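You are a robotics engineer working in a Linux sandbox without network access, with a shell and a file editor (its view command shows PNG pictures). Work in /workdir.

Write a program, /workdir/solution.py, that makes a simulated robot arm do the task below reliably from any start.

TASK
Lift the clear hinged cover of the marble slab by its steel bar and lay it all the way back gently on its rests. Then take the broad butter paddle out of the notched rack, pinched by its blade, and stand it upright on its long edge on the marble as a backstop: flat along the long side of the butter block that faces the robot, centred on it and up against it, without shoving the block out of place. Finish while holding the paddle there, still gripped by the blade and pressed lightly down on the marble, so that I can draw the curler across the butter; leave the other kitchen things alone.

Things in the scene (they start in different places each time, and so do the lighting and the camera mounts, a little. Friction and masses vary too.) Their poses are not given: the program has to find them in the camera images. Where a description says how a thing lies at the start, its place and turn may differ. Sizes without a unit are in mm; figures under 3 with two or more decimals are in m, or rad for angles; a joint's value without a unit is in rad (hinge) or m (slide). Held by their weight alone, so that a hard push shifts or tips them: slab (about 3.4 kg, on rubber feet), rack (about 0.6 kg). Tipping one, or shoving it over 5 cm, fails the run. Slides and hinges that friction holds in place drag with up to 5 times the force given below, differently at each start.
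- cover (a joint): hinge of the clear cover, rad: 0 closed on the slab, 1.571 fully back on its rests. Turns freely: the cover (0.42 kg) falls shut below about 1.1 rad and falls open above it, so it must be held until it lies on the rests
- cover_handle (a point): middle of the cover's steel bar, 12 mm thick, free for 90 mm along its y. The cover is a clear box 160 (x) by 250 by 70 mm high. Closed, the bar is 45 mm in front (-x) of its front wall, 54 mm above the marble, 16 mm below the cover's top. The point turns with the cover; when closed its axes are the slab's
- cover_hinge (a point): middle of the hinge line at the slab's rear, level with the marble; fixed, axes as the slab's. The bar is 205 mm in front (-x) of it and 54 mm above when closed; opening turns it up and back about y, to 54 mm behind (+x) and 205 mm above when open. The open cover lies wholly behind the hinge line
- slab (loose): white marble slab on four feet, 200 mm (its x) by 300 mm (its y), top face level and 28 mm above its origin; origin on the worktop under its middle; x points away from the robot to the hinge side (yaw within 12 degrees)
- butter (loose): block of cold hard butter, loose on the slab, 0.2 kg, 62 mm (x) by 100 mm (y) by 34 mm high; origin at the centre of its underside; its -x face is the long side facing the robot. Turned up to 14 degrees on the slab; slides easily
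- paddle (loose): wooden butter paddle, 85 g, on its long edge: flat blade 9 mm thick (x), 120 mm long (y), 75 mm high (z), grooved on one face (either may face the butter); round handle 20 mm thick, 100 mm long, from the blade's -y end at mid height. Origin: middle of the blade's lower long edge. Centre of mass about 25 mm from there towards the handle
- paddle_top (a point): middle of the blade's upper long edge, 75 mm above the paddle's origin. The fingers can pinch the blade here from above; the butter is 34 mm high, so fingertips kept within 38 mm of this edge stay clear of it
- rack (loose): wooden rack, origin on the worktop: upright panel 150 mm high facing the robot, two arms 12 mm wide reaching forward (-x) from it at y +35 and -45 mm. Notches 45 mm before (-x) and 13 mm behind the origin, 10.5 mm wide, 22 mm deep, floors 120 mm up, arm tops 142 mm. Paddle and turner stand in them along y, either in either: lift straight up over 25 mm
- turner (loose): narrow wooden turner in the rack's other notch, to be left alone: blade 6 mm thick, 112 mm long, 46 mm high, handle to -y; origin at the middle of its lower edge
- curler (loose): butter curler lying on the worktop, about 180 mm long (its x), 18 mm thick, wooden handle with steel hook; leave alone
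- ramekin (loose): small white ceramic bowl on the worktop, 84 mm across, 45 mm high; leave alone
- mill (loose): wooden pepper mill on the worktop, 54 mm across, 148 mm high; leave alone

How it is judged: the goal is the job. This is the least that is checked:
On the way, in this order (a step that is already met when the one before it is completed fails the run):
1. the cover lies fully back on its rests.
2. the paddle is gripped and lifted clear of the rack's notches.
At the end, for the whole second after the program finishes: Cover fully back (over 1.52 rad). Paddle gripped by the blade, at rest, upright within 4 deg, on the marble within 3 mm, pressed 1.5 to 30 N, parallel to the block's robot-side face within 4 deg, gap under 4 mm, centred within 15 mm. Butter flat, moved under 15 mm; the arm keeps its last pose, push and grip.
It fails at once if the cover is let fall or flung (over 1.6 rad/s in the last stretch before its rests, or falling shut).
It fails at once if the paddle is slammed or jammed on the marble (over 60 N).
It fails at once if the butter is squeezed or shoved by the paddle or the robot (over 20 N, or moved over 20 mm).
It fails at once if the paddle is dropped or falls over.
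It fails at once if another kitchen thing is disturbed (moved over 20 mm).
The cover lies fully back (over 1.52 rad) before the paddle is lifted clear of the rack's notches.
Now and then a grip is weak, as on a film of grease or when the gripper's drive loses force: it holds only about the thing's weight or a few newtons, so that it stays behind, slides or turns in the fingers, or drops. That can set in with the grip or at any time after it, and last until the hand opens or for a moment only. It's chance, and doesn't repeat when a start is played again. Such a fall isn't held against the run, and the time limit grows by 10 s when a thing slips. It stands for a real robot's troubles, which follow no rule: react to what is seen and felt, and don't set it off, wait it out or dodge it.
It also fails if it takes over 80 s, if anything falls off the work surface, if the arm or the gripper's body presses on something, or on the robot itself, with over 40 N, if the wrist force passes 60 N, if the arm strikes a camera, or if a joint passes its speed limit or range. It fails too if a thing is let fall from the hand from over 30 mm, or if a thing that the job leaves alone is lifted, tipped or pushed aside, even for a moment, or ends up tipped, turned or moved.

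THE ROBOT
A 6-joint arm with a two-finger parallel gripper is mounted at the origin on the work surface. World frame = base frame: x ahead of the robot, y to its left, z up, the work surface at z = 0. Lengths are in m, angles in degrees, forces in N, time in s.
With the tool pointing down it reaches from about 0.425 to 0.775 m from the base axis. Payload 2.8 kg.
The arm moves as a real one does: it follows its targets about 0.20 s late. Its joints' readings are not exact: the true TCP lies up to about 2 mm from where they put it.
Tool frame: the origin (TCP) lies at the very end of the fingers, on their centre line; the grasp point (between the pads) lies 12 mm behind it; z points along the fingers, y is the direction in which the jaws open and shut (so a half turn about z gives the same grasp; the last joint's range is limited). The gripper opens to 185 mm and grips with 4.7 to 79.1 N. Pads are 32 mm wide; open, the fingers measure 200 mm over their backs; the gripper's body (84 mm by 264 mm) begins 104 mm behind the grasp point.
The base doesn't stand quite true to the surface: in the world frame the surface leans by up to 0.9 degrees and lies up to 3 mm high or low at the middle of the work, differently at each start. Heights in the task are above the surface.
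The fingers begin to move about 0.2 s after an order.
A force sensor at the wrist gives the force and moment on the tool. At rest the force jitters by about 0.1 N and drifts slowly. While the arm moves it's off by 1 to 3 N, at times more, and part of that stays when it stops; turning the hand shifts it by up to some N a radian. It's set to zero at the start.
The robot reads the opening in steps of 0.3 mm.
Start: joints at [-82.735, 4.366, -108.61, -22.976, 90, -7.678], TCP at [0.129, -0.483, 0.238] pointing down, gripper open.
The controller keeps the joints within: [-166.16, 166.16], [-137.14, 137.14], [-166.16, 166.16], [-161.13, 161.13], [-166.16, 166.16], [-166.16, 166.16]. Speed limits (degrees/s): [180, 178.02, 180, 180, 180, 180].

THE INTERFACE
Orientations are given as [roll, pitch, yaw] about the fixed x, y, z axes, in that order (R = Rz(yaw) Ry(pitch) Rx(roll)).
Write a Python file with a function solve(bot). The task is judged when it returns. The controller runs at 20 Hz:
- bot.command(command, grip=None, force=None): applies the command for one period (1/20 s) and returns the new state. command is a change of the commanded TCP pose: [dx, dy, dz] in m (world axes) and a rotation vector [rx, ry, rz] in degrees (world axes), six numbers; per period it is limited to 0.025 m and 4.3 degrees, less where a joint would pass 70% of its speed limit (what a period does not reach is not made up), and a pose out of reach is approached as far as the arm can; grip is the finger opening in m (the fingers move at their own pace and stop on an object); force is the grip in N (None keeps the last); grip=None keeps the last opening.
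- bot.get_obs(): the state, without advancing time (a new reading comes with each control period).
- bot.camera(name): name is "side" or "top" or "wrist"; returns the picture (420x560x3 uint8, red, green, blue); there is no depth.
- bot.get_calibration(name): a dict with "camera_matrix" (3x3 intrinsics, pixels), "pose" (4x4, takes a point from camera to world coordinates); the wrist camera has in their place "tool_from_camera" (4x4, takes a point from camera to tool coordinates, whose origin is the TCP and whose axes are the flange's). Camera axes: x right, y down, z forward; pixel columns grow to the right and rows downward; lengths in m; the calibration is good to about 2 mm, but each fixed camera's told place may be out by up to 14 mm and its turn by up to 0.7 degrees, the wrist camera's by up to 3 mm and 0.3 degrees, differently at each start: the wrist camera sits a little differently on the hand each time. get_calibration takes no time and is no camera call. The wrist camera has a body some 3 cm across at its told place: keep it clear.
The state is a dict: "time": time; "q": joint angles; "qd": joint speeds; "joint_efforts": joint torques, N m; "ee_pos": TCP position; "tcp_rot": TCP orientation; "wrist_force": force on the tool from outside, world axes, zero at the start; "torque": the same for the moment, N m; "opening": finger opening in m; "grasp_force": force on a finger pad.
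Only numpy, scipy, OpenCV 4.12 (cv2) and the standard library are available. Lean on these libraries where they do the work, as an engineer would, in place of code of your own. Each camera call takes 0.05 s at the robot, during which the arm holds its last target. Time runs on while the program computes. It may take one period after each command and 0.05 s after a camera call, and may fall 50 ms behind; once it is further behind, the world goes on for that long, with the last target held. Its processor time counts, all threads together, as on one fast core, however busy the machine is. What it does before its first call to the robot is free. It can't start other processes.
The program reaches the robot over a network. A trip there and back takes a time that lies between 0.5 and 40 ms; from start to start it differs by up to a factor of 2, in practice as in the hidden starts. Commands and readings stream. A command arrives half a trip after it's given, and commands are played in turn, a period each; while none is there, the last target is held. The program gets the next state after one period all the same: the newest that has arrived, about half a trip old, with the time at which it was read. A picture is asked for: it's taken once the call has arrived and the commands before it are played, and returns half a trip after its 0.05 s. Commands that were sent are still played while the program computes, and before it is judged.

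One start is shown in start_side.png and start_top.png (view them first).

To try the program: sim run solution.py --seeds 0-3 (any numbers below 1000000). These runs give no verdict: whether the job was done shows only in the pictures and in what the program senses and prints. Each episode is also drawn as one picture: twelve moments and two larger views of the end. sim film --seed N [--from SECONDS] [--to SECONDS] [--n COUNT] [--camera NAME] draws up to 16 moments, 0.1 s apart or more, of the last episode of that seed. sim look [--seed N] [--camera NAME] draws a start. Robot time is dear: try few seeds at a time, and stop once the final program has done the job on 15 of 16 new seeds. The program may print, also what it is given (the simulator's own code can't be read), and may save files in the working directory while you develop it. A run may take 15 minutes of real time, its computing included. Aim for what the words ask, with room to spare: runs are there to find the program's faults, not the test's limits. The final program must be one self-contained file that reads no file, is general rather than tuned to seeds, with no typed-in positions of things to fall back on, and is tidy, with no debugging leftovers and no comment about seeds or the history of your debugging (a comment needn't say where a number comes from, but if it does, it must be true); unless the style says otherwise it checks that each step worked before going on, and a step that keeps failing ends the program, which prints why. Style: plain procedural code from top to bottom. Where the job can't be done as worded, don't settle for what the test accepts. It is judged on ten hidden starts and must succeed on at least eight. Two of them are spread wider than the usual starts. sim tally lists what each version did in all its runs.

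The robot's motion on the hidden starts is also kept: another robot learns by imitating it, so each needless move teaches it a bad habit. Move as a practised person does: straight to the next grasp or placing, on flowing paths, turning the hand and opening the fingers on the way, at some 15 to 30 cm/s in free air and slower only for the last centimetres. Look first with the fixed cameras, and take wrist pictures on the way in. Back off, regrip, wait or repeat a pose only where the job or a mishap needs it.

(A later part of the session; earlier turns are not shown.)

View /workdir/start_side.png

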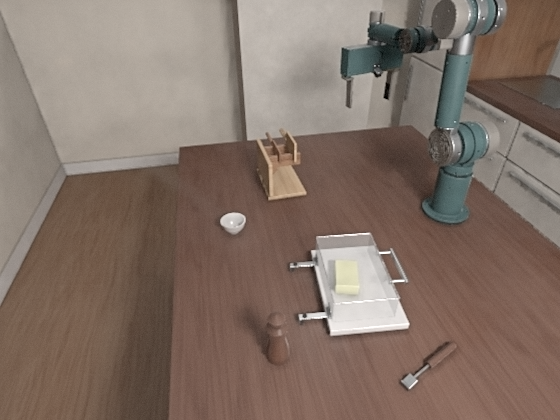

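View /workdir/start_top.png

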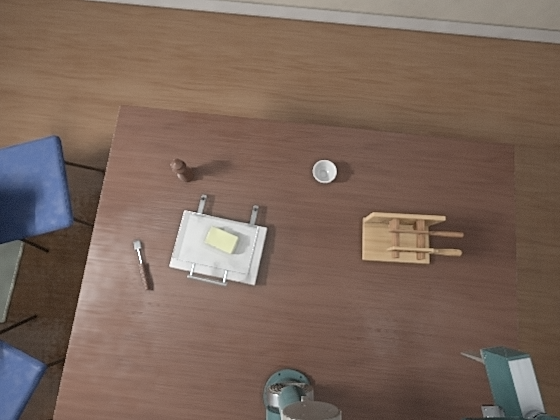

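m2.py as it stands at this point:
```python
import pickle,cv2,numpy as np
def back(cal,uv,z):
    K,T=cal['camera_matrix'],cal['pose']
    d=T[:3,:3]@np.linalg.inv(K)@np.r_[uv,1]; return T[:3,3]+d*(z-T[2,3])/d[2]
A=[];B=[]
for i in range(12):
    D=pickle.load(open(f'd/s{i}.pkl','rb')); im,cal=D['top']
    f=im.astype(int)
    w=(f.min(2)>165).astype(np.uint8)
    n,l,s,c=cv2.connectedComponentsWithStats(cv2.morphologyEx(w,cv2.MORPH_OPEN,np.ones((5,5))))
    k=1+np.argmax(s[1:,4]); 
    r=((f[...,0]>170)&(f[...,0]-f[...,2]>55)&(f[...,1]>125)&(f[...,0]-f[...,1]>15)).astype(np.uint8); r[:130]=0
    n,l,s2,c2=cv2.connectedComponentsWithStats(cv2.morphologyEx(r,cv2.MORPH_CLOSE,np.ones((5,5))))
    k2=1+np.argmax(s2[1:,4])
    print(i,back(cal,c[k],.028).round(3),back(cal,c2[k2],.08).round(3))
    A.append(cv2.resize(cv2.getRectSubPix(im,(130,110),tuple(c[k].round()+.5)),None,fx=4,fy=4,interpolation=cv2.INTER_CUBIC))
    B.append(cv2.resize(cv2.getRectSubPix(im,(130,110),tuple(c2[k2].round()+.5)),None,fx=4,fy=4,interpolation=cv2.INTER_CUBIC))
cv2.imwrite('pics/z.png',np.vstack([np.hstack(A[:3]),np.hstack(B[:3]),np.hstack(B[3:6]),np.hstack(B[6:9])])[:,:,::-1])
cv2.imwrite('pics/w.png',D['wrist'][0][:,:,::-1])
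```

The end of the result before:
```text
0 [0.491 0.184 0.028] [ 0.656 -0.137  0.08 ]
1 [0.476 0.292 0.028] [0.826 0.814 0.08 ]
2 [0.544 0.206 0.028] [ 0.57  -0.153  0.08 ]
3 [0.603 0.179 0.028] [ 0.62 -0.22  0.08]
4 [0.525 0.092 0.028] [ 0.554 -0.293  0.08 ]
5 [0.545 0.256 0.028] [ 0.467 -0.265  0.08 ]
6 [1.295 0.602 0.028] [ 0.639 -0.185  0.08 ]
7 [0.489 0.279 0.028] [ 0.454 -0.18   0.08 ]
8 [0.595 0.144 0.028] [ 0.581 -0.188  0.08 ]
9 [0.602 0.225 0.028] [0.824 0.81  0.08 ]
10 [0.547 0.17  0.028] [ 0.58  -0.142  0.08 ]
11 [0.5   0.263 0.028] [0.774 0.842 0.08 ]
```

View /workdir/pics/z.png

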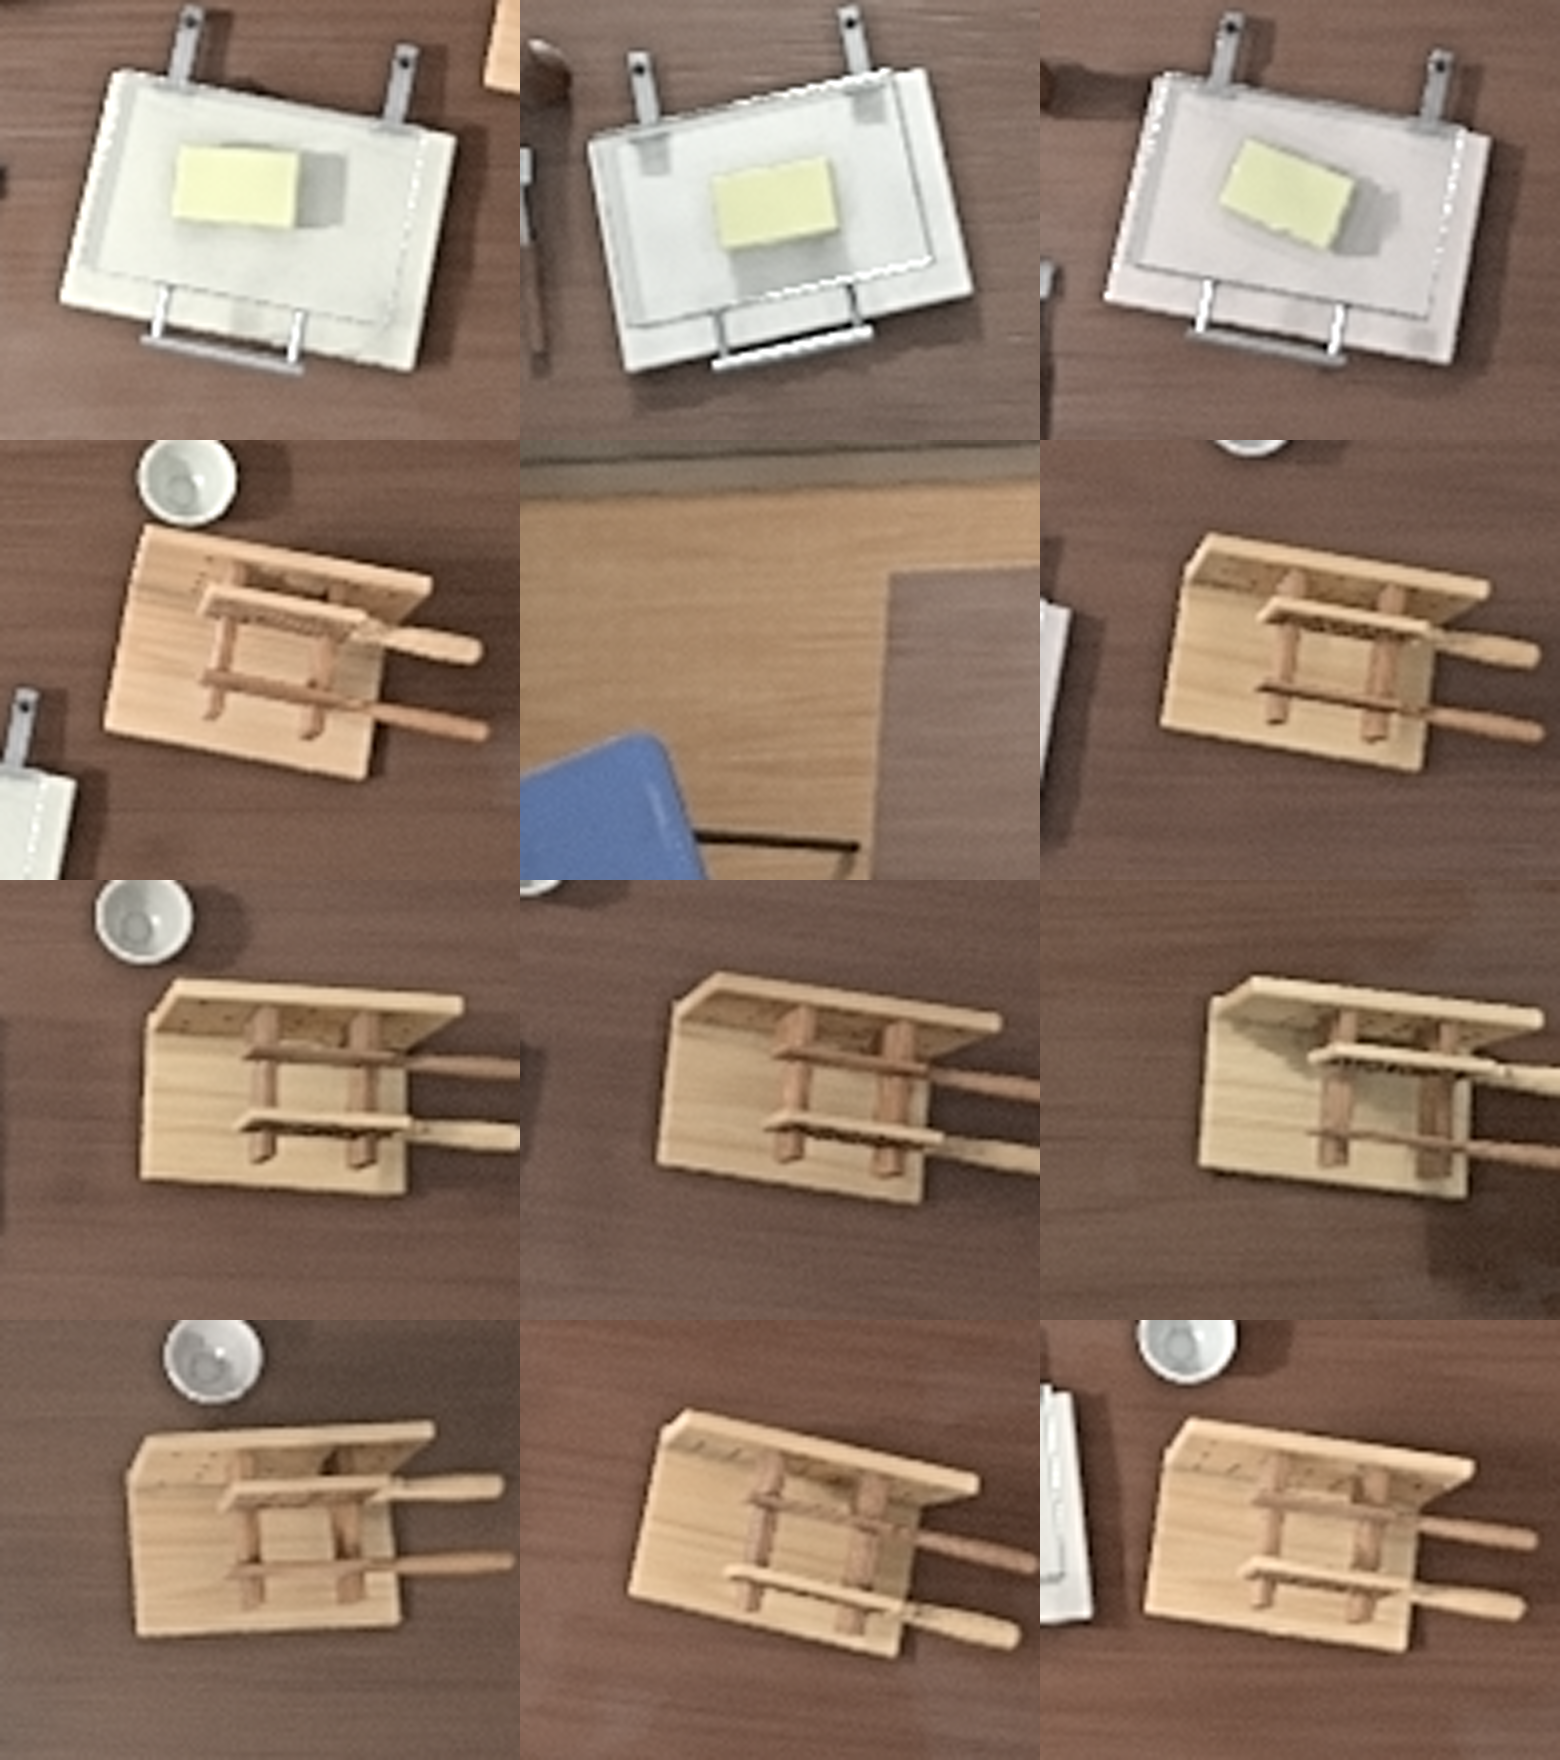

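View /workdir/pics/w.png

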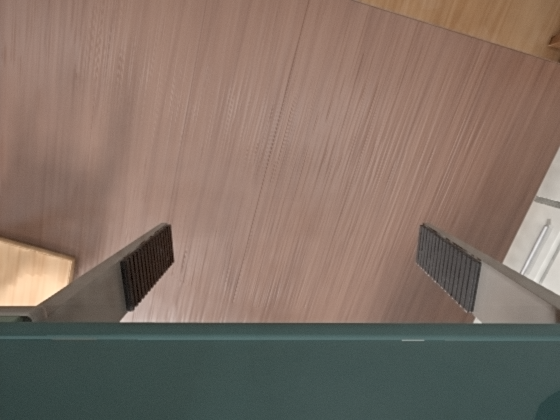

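```bash
cd /workdir; cat > probe2.py <<'E'
import numpy as np, cv2, pickle, time, os
from scipy.spatial.transform import Rotation as Ro
def solve(bot):
    o=bot.get_obs()
    P=[o['ee_pos'].copy(),Ro.from_euler('xyz',o['tcp_rot'],degrees=True)]
    log=[];pics=[]
    def pic(tag,c='wrist'):
        a=bot.get_obs(); im=bot.camera(c); b=bot.get_obs(); pics.append((tag,c,im,a,b,bot.get_calibration(c)))
    def go(p,yaw,T,grip=None,shots=(),pitch=0):
        p0,R0=P[0].copy(),P[1]; R1=Ro.from_euler('y',pitch,degrees=True)*Ro.from_euler('xyz',[180,0,yaw],degrees=True); rv=(R1*R0.inv()).as_rotvec()
        n=int(T*20)
        for i in range(1,n+1):
            s=i/n; s=s*s*(3-2*s)
            pn=p0+(np.array(p)-p0)*s; Rn=Ro.from_rotvec(rv*s)*R0
            o=bot.command(np.r_[pn-P[0],(Rn*P[1].inv()).as_rotvec(degrees=True)],grip=grip); P[0],P[1]=pn,Rn
            log.append((o,pn,Rn.as_matrix()))
            if i in shots: pic('mov')
    def hold(n):
        for i in range(n): log.append((bot.command(np.zeros(6)),P[0],P[1].as_matrix()))
    go([0.55,-0.2,0.30],-90,2.5,grip=0.04); hold(10); pic('rack1')
    go([0.63,-0.12,0.26],-100,1); hold(10); pic('rack2')
    go([0.66,-0.11,0.215],-100,1); hold(10); pic('rack3')
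    go([0.45,0.10,0.27],-90,1.5,shots=(10,15,20)); hold(10); pic('slab1')
    go([0.42,0.2,0.2],-100,1,shots=(10,)); hold(10); pic('slab2')
    go([0.39,0.2,0.13],-100,1); hold(10); pic('slab3')
    go([0.5,0.2,0.27],-100,1,grip=0.009); hold(10); pic('slab4')
    go([0.80,0.2,0.24],-90,2.5); hold(10); pic('far');pic('far','side')
    pickle.dump((log,pics),open('/workdir/d/p2.pkl','wb'))
E
sim run probe2.py --seeds 0; cat > m3.py <<'E'
import pickle,cv2,numpy as np
np.set_printoptions(precision=4,suppress=True,linewidth=200)
log,pics=pickle.load(open('d/p2.pkl','rb'))
ims=[p[2][:,:,::-1] for p in pics]
for p in pics: print(p[0],p[3]['time'],p[4]['time'],p[3]['ee_pos'],p[4]['ee_pos'])
cv2.imwrite('pics/w.png',np.vstack([np.hstack(ims[i*3:i*3+3]) for i in range(4)]))
for o,p,R in log[:70:2]+log[-60::3]: print(round(o['time'],3),o['ee_pos'],p,o['wrist_force'].round(1),round(o['opening'],4),o['q'].round(1))
E
python3 m3.py
```

View /workdir/pics/w.png

```text
seed 0: ran (17.48 s)
  peaks (forces smoothed over 0.04 s; joint_speed as a share of its limit): {'wrist_N': 1.72, 'joint_speed': 0.6}
seed 0 drawn, picture: /workdir/pics/film_13_0.png
1 run
rack1 3.0 3.05 [ 0.5497 -0.2007  0.3009] [ 0.5498 -0.2006  0.3009]
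rack2 4.55 4.6083 [ 0.6298 -0.1208  0.261 ] [ 0.6299 -0.1208  0.261 ]
rack3 6.1083 6.1583 [ 0.6601 -0.1106  0.2161] [ 0.6601 -0.1105  0.216 ]
mov 6.6583 6.7083 [ 0.6364 -0.0857  0.2218] [ 0.6295 -0.0786  0.2239]
mov 6.9583 7.0083 [ 0.5937 -0.0423  0.2338] [ 0.5845 -0.033   0.2362]
mov 7.2583 7.3167 [0.5438 0.0089 0.2484] [0.5335 0.0199 0.2518]
slab1 8.3167 8.3667 [0.4505 0.0992 0.2706] [0.4504 0.0992 0.2706]
mov 8.8667 8.9167 [0.4425 0.1239 0.2556] [0.4406 0.1303 0.2511]
slab2 9.9167 9.975 [0.4202 0.1992 0.2012] [0.4202 0.1992 0.2011]
slab3 11.475 11.525 [0.3903 0.1995 0.1311] [0.3903 0.1995 0.131 ]
slab4 13.025 13.075 [0.4994 0.1999 0.2701] [0.4996 0.1997 0.2703]
far 16.075 16.125 [0.7853 0.1965 0.2361] [0.7853 0.1965 0.236 ]
far 16.125 16.1833 [0.7853 0.1965 0.236 ] [0.7853 0.1966 0.2359]
0.05 [ 0.1289 -0.4826  0.2377] [ 0.1294 -0.4823  0.2378] [-0. -0.  0.] 0.1847 [ -82.7    4.4 -108.7  -22.9   90.    -7.7]
0.15 [ 0.1289 -0.4826  0.2377] [ 0.1332 -0.4797  0.2384] [ 0.  -0.1 -0.1] 0.1847 [ -82.7    4.4 -108.7  -22.9   90.    -7.7]
0.25 [ 0.1301 -0.4823  0.2387] [ 0.1407 -0.4747  0.2395] [-0.6 -0.3 -0.4] 0.1806 [ -82.6    4.3 -108.7  -22.9   90.    -7.4]
0.35 [ 0.135  -0.481   0.2415] [ 0.1513 -0.4676  0.2411] [-0.6  0.4  0.6] 0.1641 [ -82.     4.  -108.7  -22.9   90.    -6.6]
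0.45 [ 0.1433 -0.4761  0.2434] [ 0.1649 -0.4584  0.2431] [-0.3 -0.4  0.6] 0.1457 [ -81.     3.4 -108.9  -22.7   90.    -5.3]
0.55 [ 0.1545 -0.4677  0.244 ] [ 0.1811 -0.4476  0.2455] [-0.5  0.1 -1.1] 0.127 [ -79.5    2.7 -109.4  -22.3   90.    -3.5]
0.65 [ 0.1684 -0.4584  0.2459] [ 0.1995 -0.4352  0.2482] [-0.6  0.5 -0. ] 0.1083 [ -77.7    2.  -109.7  -21.9   90.    -1.2]
0.75 [ 0.1847 -0.4477  0.2484] [ 0.2198 -0.4216  0.2512] [-1.4 -0.9  0.5] 0.0892 [ -75.5    1.2 -110.   -21.4   90.     1.6]
0.85 [ 0.2033 -0.4354  0.2512] [ 0.2418 -0.4068  0.2544] [-0.  -1.1  0. ] 0.0705 [ -73.     0.4 -110.2  -20.9   90.     4.8]
0.95 [ 0.2237 -0.4218  0.2541] [ 0.2651 -0.3912  0.2579] [-0.4 -1.1 -0.4] 0.0518 [ -70.1   -0.3 -110.2  -20.2   90.     8.3]
1.05 [ 0.2451 -0.4058  0.2556] [ 0.2893 -0.3749  0.2615] [ 0.1 -0.2  0.5] 0.0415 [ -67.    -0.8 -110.2  -19.5   90.    12.2]
1.15 [ 0.2677 -0.389   0.2571] [ 0.3142 -0.3582  0.2651] [ 0.6  0.  -0.4] 0.0402 [ -63.6   -1.  -110.   -18.8   90.    16.4]
1.25 [ 0.2917 -0.373   0.261 ] [ 0.3394 -0.3413  0.2689] [ 0.1 -0.2 -0.3] 0.0399 [ -60.1   -1.  -109.2  -18.    90.    20.8]
1.35 [ 0.3164 -0.3566  0.2667] [ 0.3647 -0.3244  0.2726] [ 0.   0.6 -0.9] 0.0399 [ -56.5   -1.  -108.1  -17.2   90.    25.3]
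1.45 [ 0.3414 -0.3399  0.2711] [ 0.3895 -0.3077  0.2763] [ 0.5 -1.  -0.1] 0.0399 [ -52.8   -0.4 -106.7  -16.4   90.    29.8]
1.55 [ 0.3662 -0.323   0.2747] [ 0.4138 -0.2914  0.2799] [0.6 0.4 0.1] 0.0399 [ -49.3    0.5 -105.   -15.6   90.    34.2]
1.65 [ 0.3908 -0.3065  0.2784] [ 0.4371 -0.2758  0.2833] [1.  0.5 0.7] 0.0399 [ -45.8    1.6 -103.   -14.8   90.    38.5]
1.75 [ 0.4147 -0.2904  0.282 ] [ 0.459  -0.261   0.2866] [ 0.9  0.5 -0.3] 0.0399 [ -42.6    3.  -100.8  -14.    90.    42.6]
1.85 [ 0.4375 -0.2748  0.2855] [ 0.4794 -0.2474  0.2896] [ 1.6 -0.3 -0.4] 0.0399 [-39.6   4.5 -98.4 -13.1  90.   46.4]
1.95 [ 0.4591 -0.2602  0.2887] [ 0.4978 -0.235   0.2923] [ 2.2 -0.1 -0.4] 0.0399 [-36.8   6.1 -95.9 -12.2  90.   49.9]
2.05 [ 0.4791 -0.2466  0.2917] [ 0.514  -0.2242  0.2947] [ 2.2 -0.   0.1] 0.0399 [-34.4   7.8 -93.3 -11.3  90.   53.1]
2.15 [ 0.4971 -0.2344  0.2944] [ 0.5275 -0.2151  0.2967] [ 1.   0.4 -0.4] 0.0399 [-32.2   9.4 -90.8 -10.4  90.   55.9]
2.25 [ 0.5129 -0.2236  0.2967] [ 0.5382 -0.2079  0.2983] [ 1.8 -0.1  0.5] 0.0399 [-30.4  10.9 -88.5  -9.5  90.   58.2]
2.35 [ 0.526  -0.2146  0.2987] [ 0.5456 -0.2029  0.2994] [ 1.7 -0.1 -0.2] 0.0399 [-29.   12.2 -86.5  -8.8  90.   60.1]
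2.45 [ 0.5364 -0.2077  0.3002] [ 0.5495 -0.2003  0.2999] [ 1.5  0.5 -0.2] 0.0399 [-27.8  13.2 -84.8  -8.2  90.   61.6]
2.55 [ 0.5437 -0.2034  0.301 ] [ 0.55 -0.2   0.3 ] [ 1.7 -0.1 -0. ] 0.0399 [-27.1  14.1 -83.5  -7.7  90.   62.6]
2.65 [ 0.5475 -0.2015  0.3009] [ 0.55 -0.2   0.3 ] [ 1.8 -0.2 -0.1] 0.0399 [-26.8  14.6 -82.8  -7.4  89.9  63.1]
2.75 [ 0.5489 -0.2008  0.3008] [ 0.55 -0.2   0.3 ] [ 1.3 -0.2 -0.3] 0.0399 [-26.6  14.8 -82.5  -7.3  89.9  63.3]
2.85 [ 0.5494 -0.2007  0.3008] [ 0.55 -0.2   0.3 ] [ 1.2 -0.6 -0.1] 0.0399 [-26.6  14.9 -82.4  -7.3  89.9  63.4]
2.95 [ 0.5497 -0.2007  0.3009] [ 0.55 -0.2   0.3 ] [ 1.3 -0.4 -0.1] 0.0399 [-26.6  14.9 -82.3  -7.3  89.9  63.5]
3.1 [ 0.5499 -0.2006  0.3008] [ 0.5506 -0.1994  0.2997] [ 1.4 -0.3 -0.1] 0.0399 [-26.6  14.9 -82.3  -7.3  89.9  63.5]
3.2 [ 0.5502 -0.2003  0.3006] [ 0.5549 -0.1951  0.2976] [ 1.  -0.9  0.1] 0.0399 [-26.5  15.  -82.3  -7.3  89.9  63.6]
3.3 [ 0.5517 -0.198   0.2993] [ 0.5625 -0.1875  0.2938] [ 0.9 -1.1  0.1] 0.0399 [-26.2  15.2 -82.2  -7.3  89.9  64.2]
3.4 [ 0.5562 -0.1929  0.2965] [ 0.5725 -0.1775  0.2887] [ 0.5 -1.2  0.3] 0.0399 [-25.6  15.7 -82.   -7.5  89.9  65.4]
3.5 [ 0.5641 -0.1854  0.2927] [ 0.584 -0.166  0.283] [ 1.5 -0.5 -0.4] 0.0399 [-24.6  16.6 -81.6  -8.   89.9  67.4]
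13.125 [0.4997 0.1996 0.2704] [0.5004 0.2    0.27  ] [ 2.1 -0.9  0.1] 0.009 [ 14.7   8.6 -96.7 -15.2  89.9 114.7]
13.275 [0.5005 0.1995 0.2706] [0.5055 0.2    0.2695] [ 1.7 -0.8 -0.4] 0.009 [ 14.7   8.7 -96.5 -15.2  89.9 114.6]
13.425 [0.5048 0.1995 0.2704] [0.516  0.2    0.2684] [ 1.8 -0.4  0.3] 0.009 [ 14.5   9.3 -95.9 -15.1  89.9 114.4]
13.575 [0.5141 0.1995 0.2695] [0.5312 0.2    0.2669] [ 1.7 -0.9 -0.3] 0.009 [ 14.3  10.7 -94.4 -15.   89.9 113.8]
13.725 [0.5281 0.1995 0.268 ] [0.5503 0.2    0.265 ] [ 1.1 -0.6 -0.1] 0.009 [ 14.   12.7 -92.  -14.7  89.9 113. ]
13.875 [0.546  0.1995 0.2661] [0.5725 0.2    0.2628] [ 1.2 -0.6 -0.2] 0.009 [ 13.5  15.4 -88.9 -14.2  89.9 112. ]
14.025 [0.5672 0.1995 0.264 ] [0.597  0.2    0.2603] [ 1.  -1.1  0.1] 0.009 [ 13.   18.6 -84.9 -13.4  89.9 110.8]
14.175 [0.5909 0.1995 0.2615] [0.6231 0.2    0.2577] [ 1.4 -0.2  0.2] 0.009 [ 12.6  22.1 -80.2 -12.2  89.9 109.5]
14.325 [0.6164 0.1995 0.2588] [0.65  0.2   0.255] [ 1.7 -0.3 -0.2] 0.009 [ 12.1  26.1 -74.6 -10.6  89.9 108.2]
14.475 [0.643  0.1995 0.2561] [0.6769 0.2    0.2523] [ 1.7 -0.5  0.2] 0.009 [ 11.6  30.3 -68.2  -8.5  89.9 106.8]
14.625 [0.6698 0.1995 0.2534] [0.703  0.2    0.2497] [ 1.5 -0.9 -0.1] 0.009 [ 11.1  34.9 -61.1  -5.8  89.9 105.5]
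14.775 [0.6961 0.1994 0.2506] [0.7275 0.2    0.2472] [ 1.9 -0.8  0.9] 0.009 [ 10.7  39.7 -53.   -2.5  89.9 104.2]
14.925 [0.721  0.1994 0.2481] [0.7497 0.2    0.245 ] [ 1.6 -1.1 -0.5] 0.009 [ 10.4  44.8 -44.    1.5  89.9 103. ]
15.075 [0.744  0.1994 0.2458] [0.7688 0.2    0.2431] [ 1.3 -0.1  0.3] 0.009 [ 10.1  50.3 -33.4   6.5  89.9 102. ]
15.225 [0.7639 0.1995 0.2441] [0.784  0.2    0.2416] [ 2.  -0.  -0.1] 0.009 [  9.8  57.1 -19.7  13.5  89.9 101.1]
15.375 [0.7779 0.199  0.2416] [0.7945 0.2    0.2405] [ 2.3 -0.7  0.6] 0.009 [  9.6  63.8  -6.   20.   89.9 100.4]
15.525 [0.7824 0.1974 0.2364] [0.7996 0.2    0.24  ] [ 1.3 -0.5 -0.4] 0.009 [ 9.4 66.4 -1.3 22.  89.9 99.9]
15.675 [0.7844 0.1966 0.2356] [0.8  0.2  0.24] [ 1.8 -0.4 -0.1] 0.009 [ 9.4 67.  -0.3 22.2 89.9 99.6]
15.825 [0.7851 0.1965 0.2363] [0.8  0.2  0.24] [ 1.3 -0.3  0. ] 0.009 [ 9.3 67.  -0.1 22.2 89.9 99.5]
15.975 [0.7852 0.1966 0.2363] [0.8  0.2  0.24] [ 1.2 -0.1  0. ] 0.009 [ 9.3 67.1 -0.  22.2 89.9 99.4]
```

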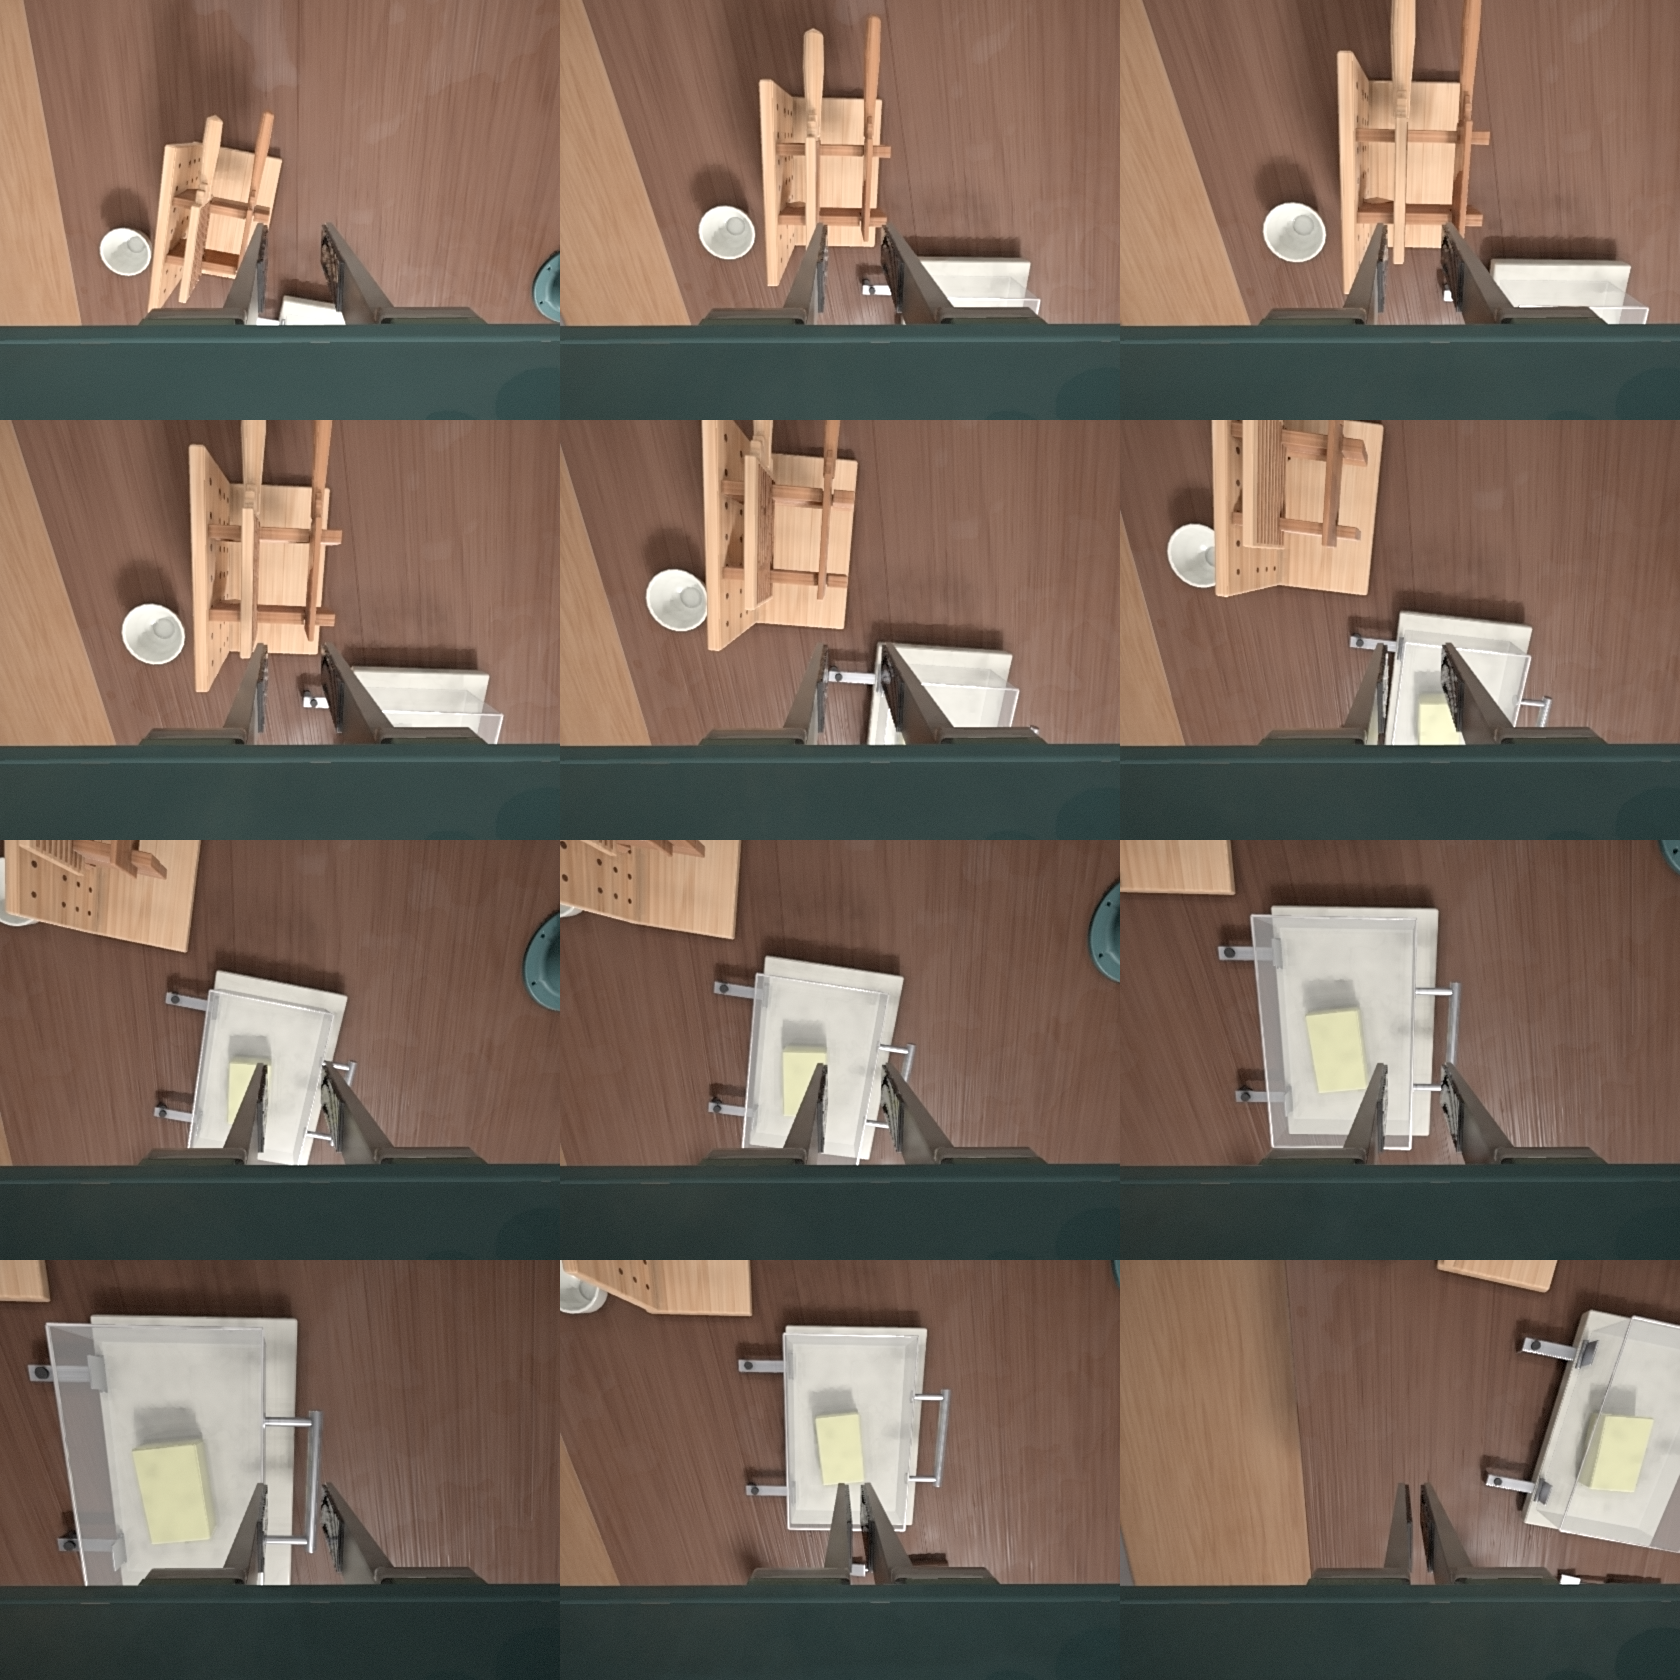

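```bash
cd /workdir; cat > m4.py <<'E'
import pickle,cv2,numpy as np
log,pics=pickle.load(open('d/p2.pkl','rb'))
def z(im,x0,y0,w,h,f):
    o=cv2.resize(im[y0:y0+h,x0:x0+w,::-1],None,fx=f,fy=f,interpolation=cv2.INTER_CUBIC)
    for x in range(-(-x0//20)*20,x0+w,20): cv2.putText(o,str(x),(int((x-x0+.5)*f),12),0,.4,(0,255,0)); cv2.line(o,(int((x-x0+.5)*f),0),(int((x-x0+.5)*f),20),(0,255,0))
    for y in range(-(-y0//20)*20,y0+h,20): cv2.putText(o,str(y),(0,int((y-y0+.5)*f)),0,.4,(0,255,0)); cv2.line(o,(0,int((y-y0+.5)*f)),(30,int((y-y0+.5)*f)),(0,255,0))
    return o
cv2.imwrite('pics/w.png',np.hstack([z(pics[1][2],180,0,180,330,4),z(pics[0][2],130,0,180,330,4)]))
D=pickle.load(open('d/s0.pkl','rb'))
cv2.imwrite('pics/z.png',np.vstack([z(D['wrist'][0],0,200,280,140,5),z(D['wrist'][0],280,200,280,140,5)]))
E
python3 m4.py
```

View /workdir/pics/w.png

View /workdir/pics/z.png

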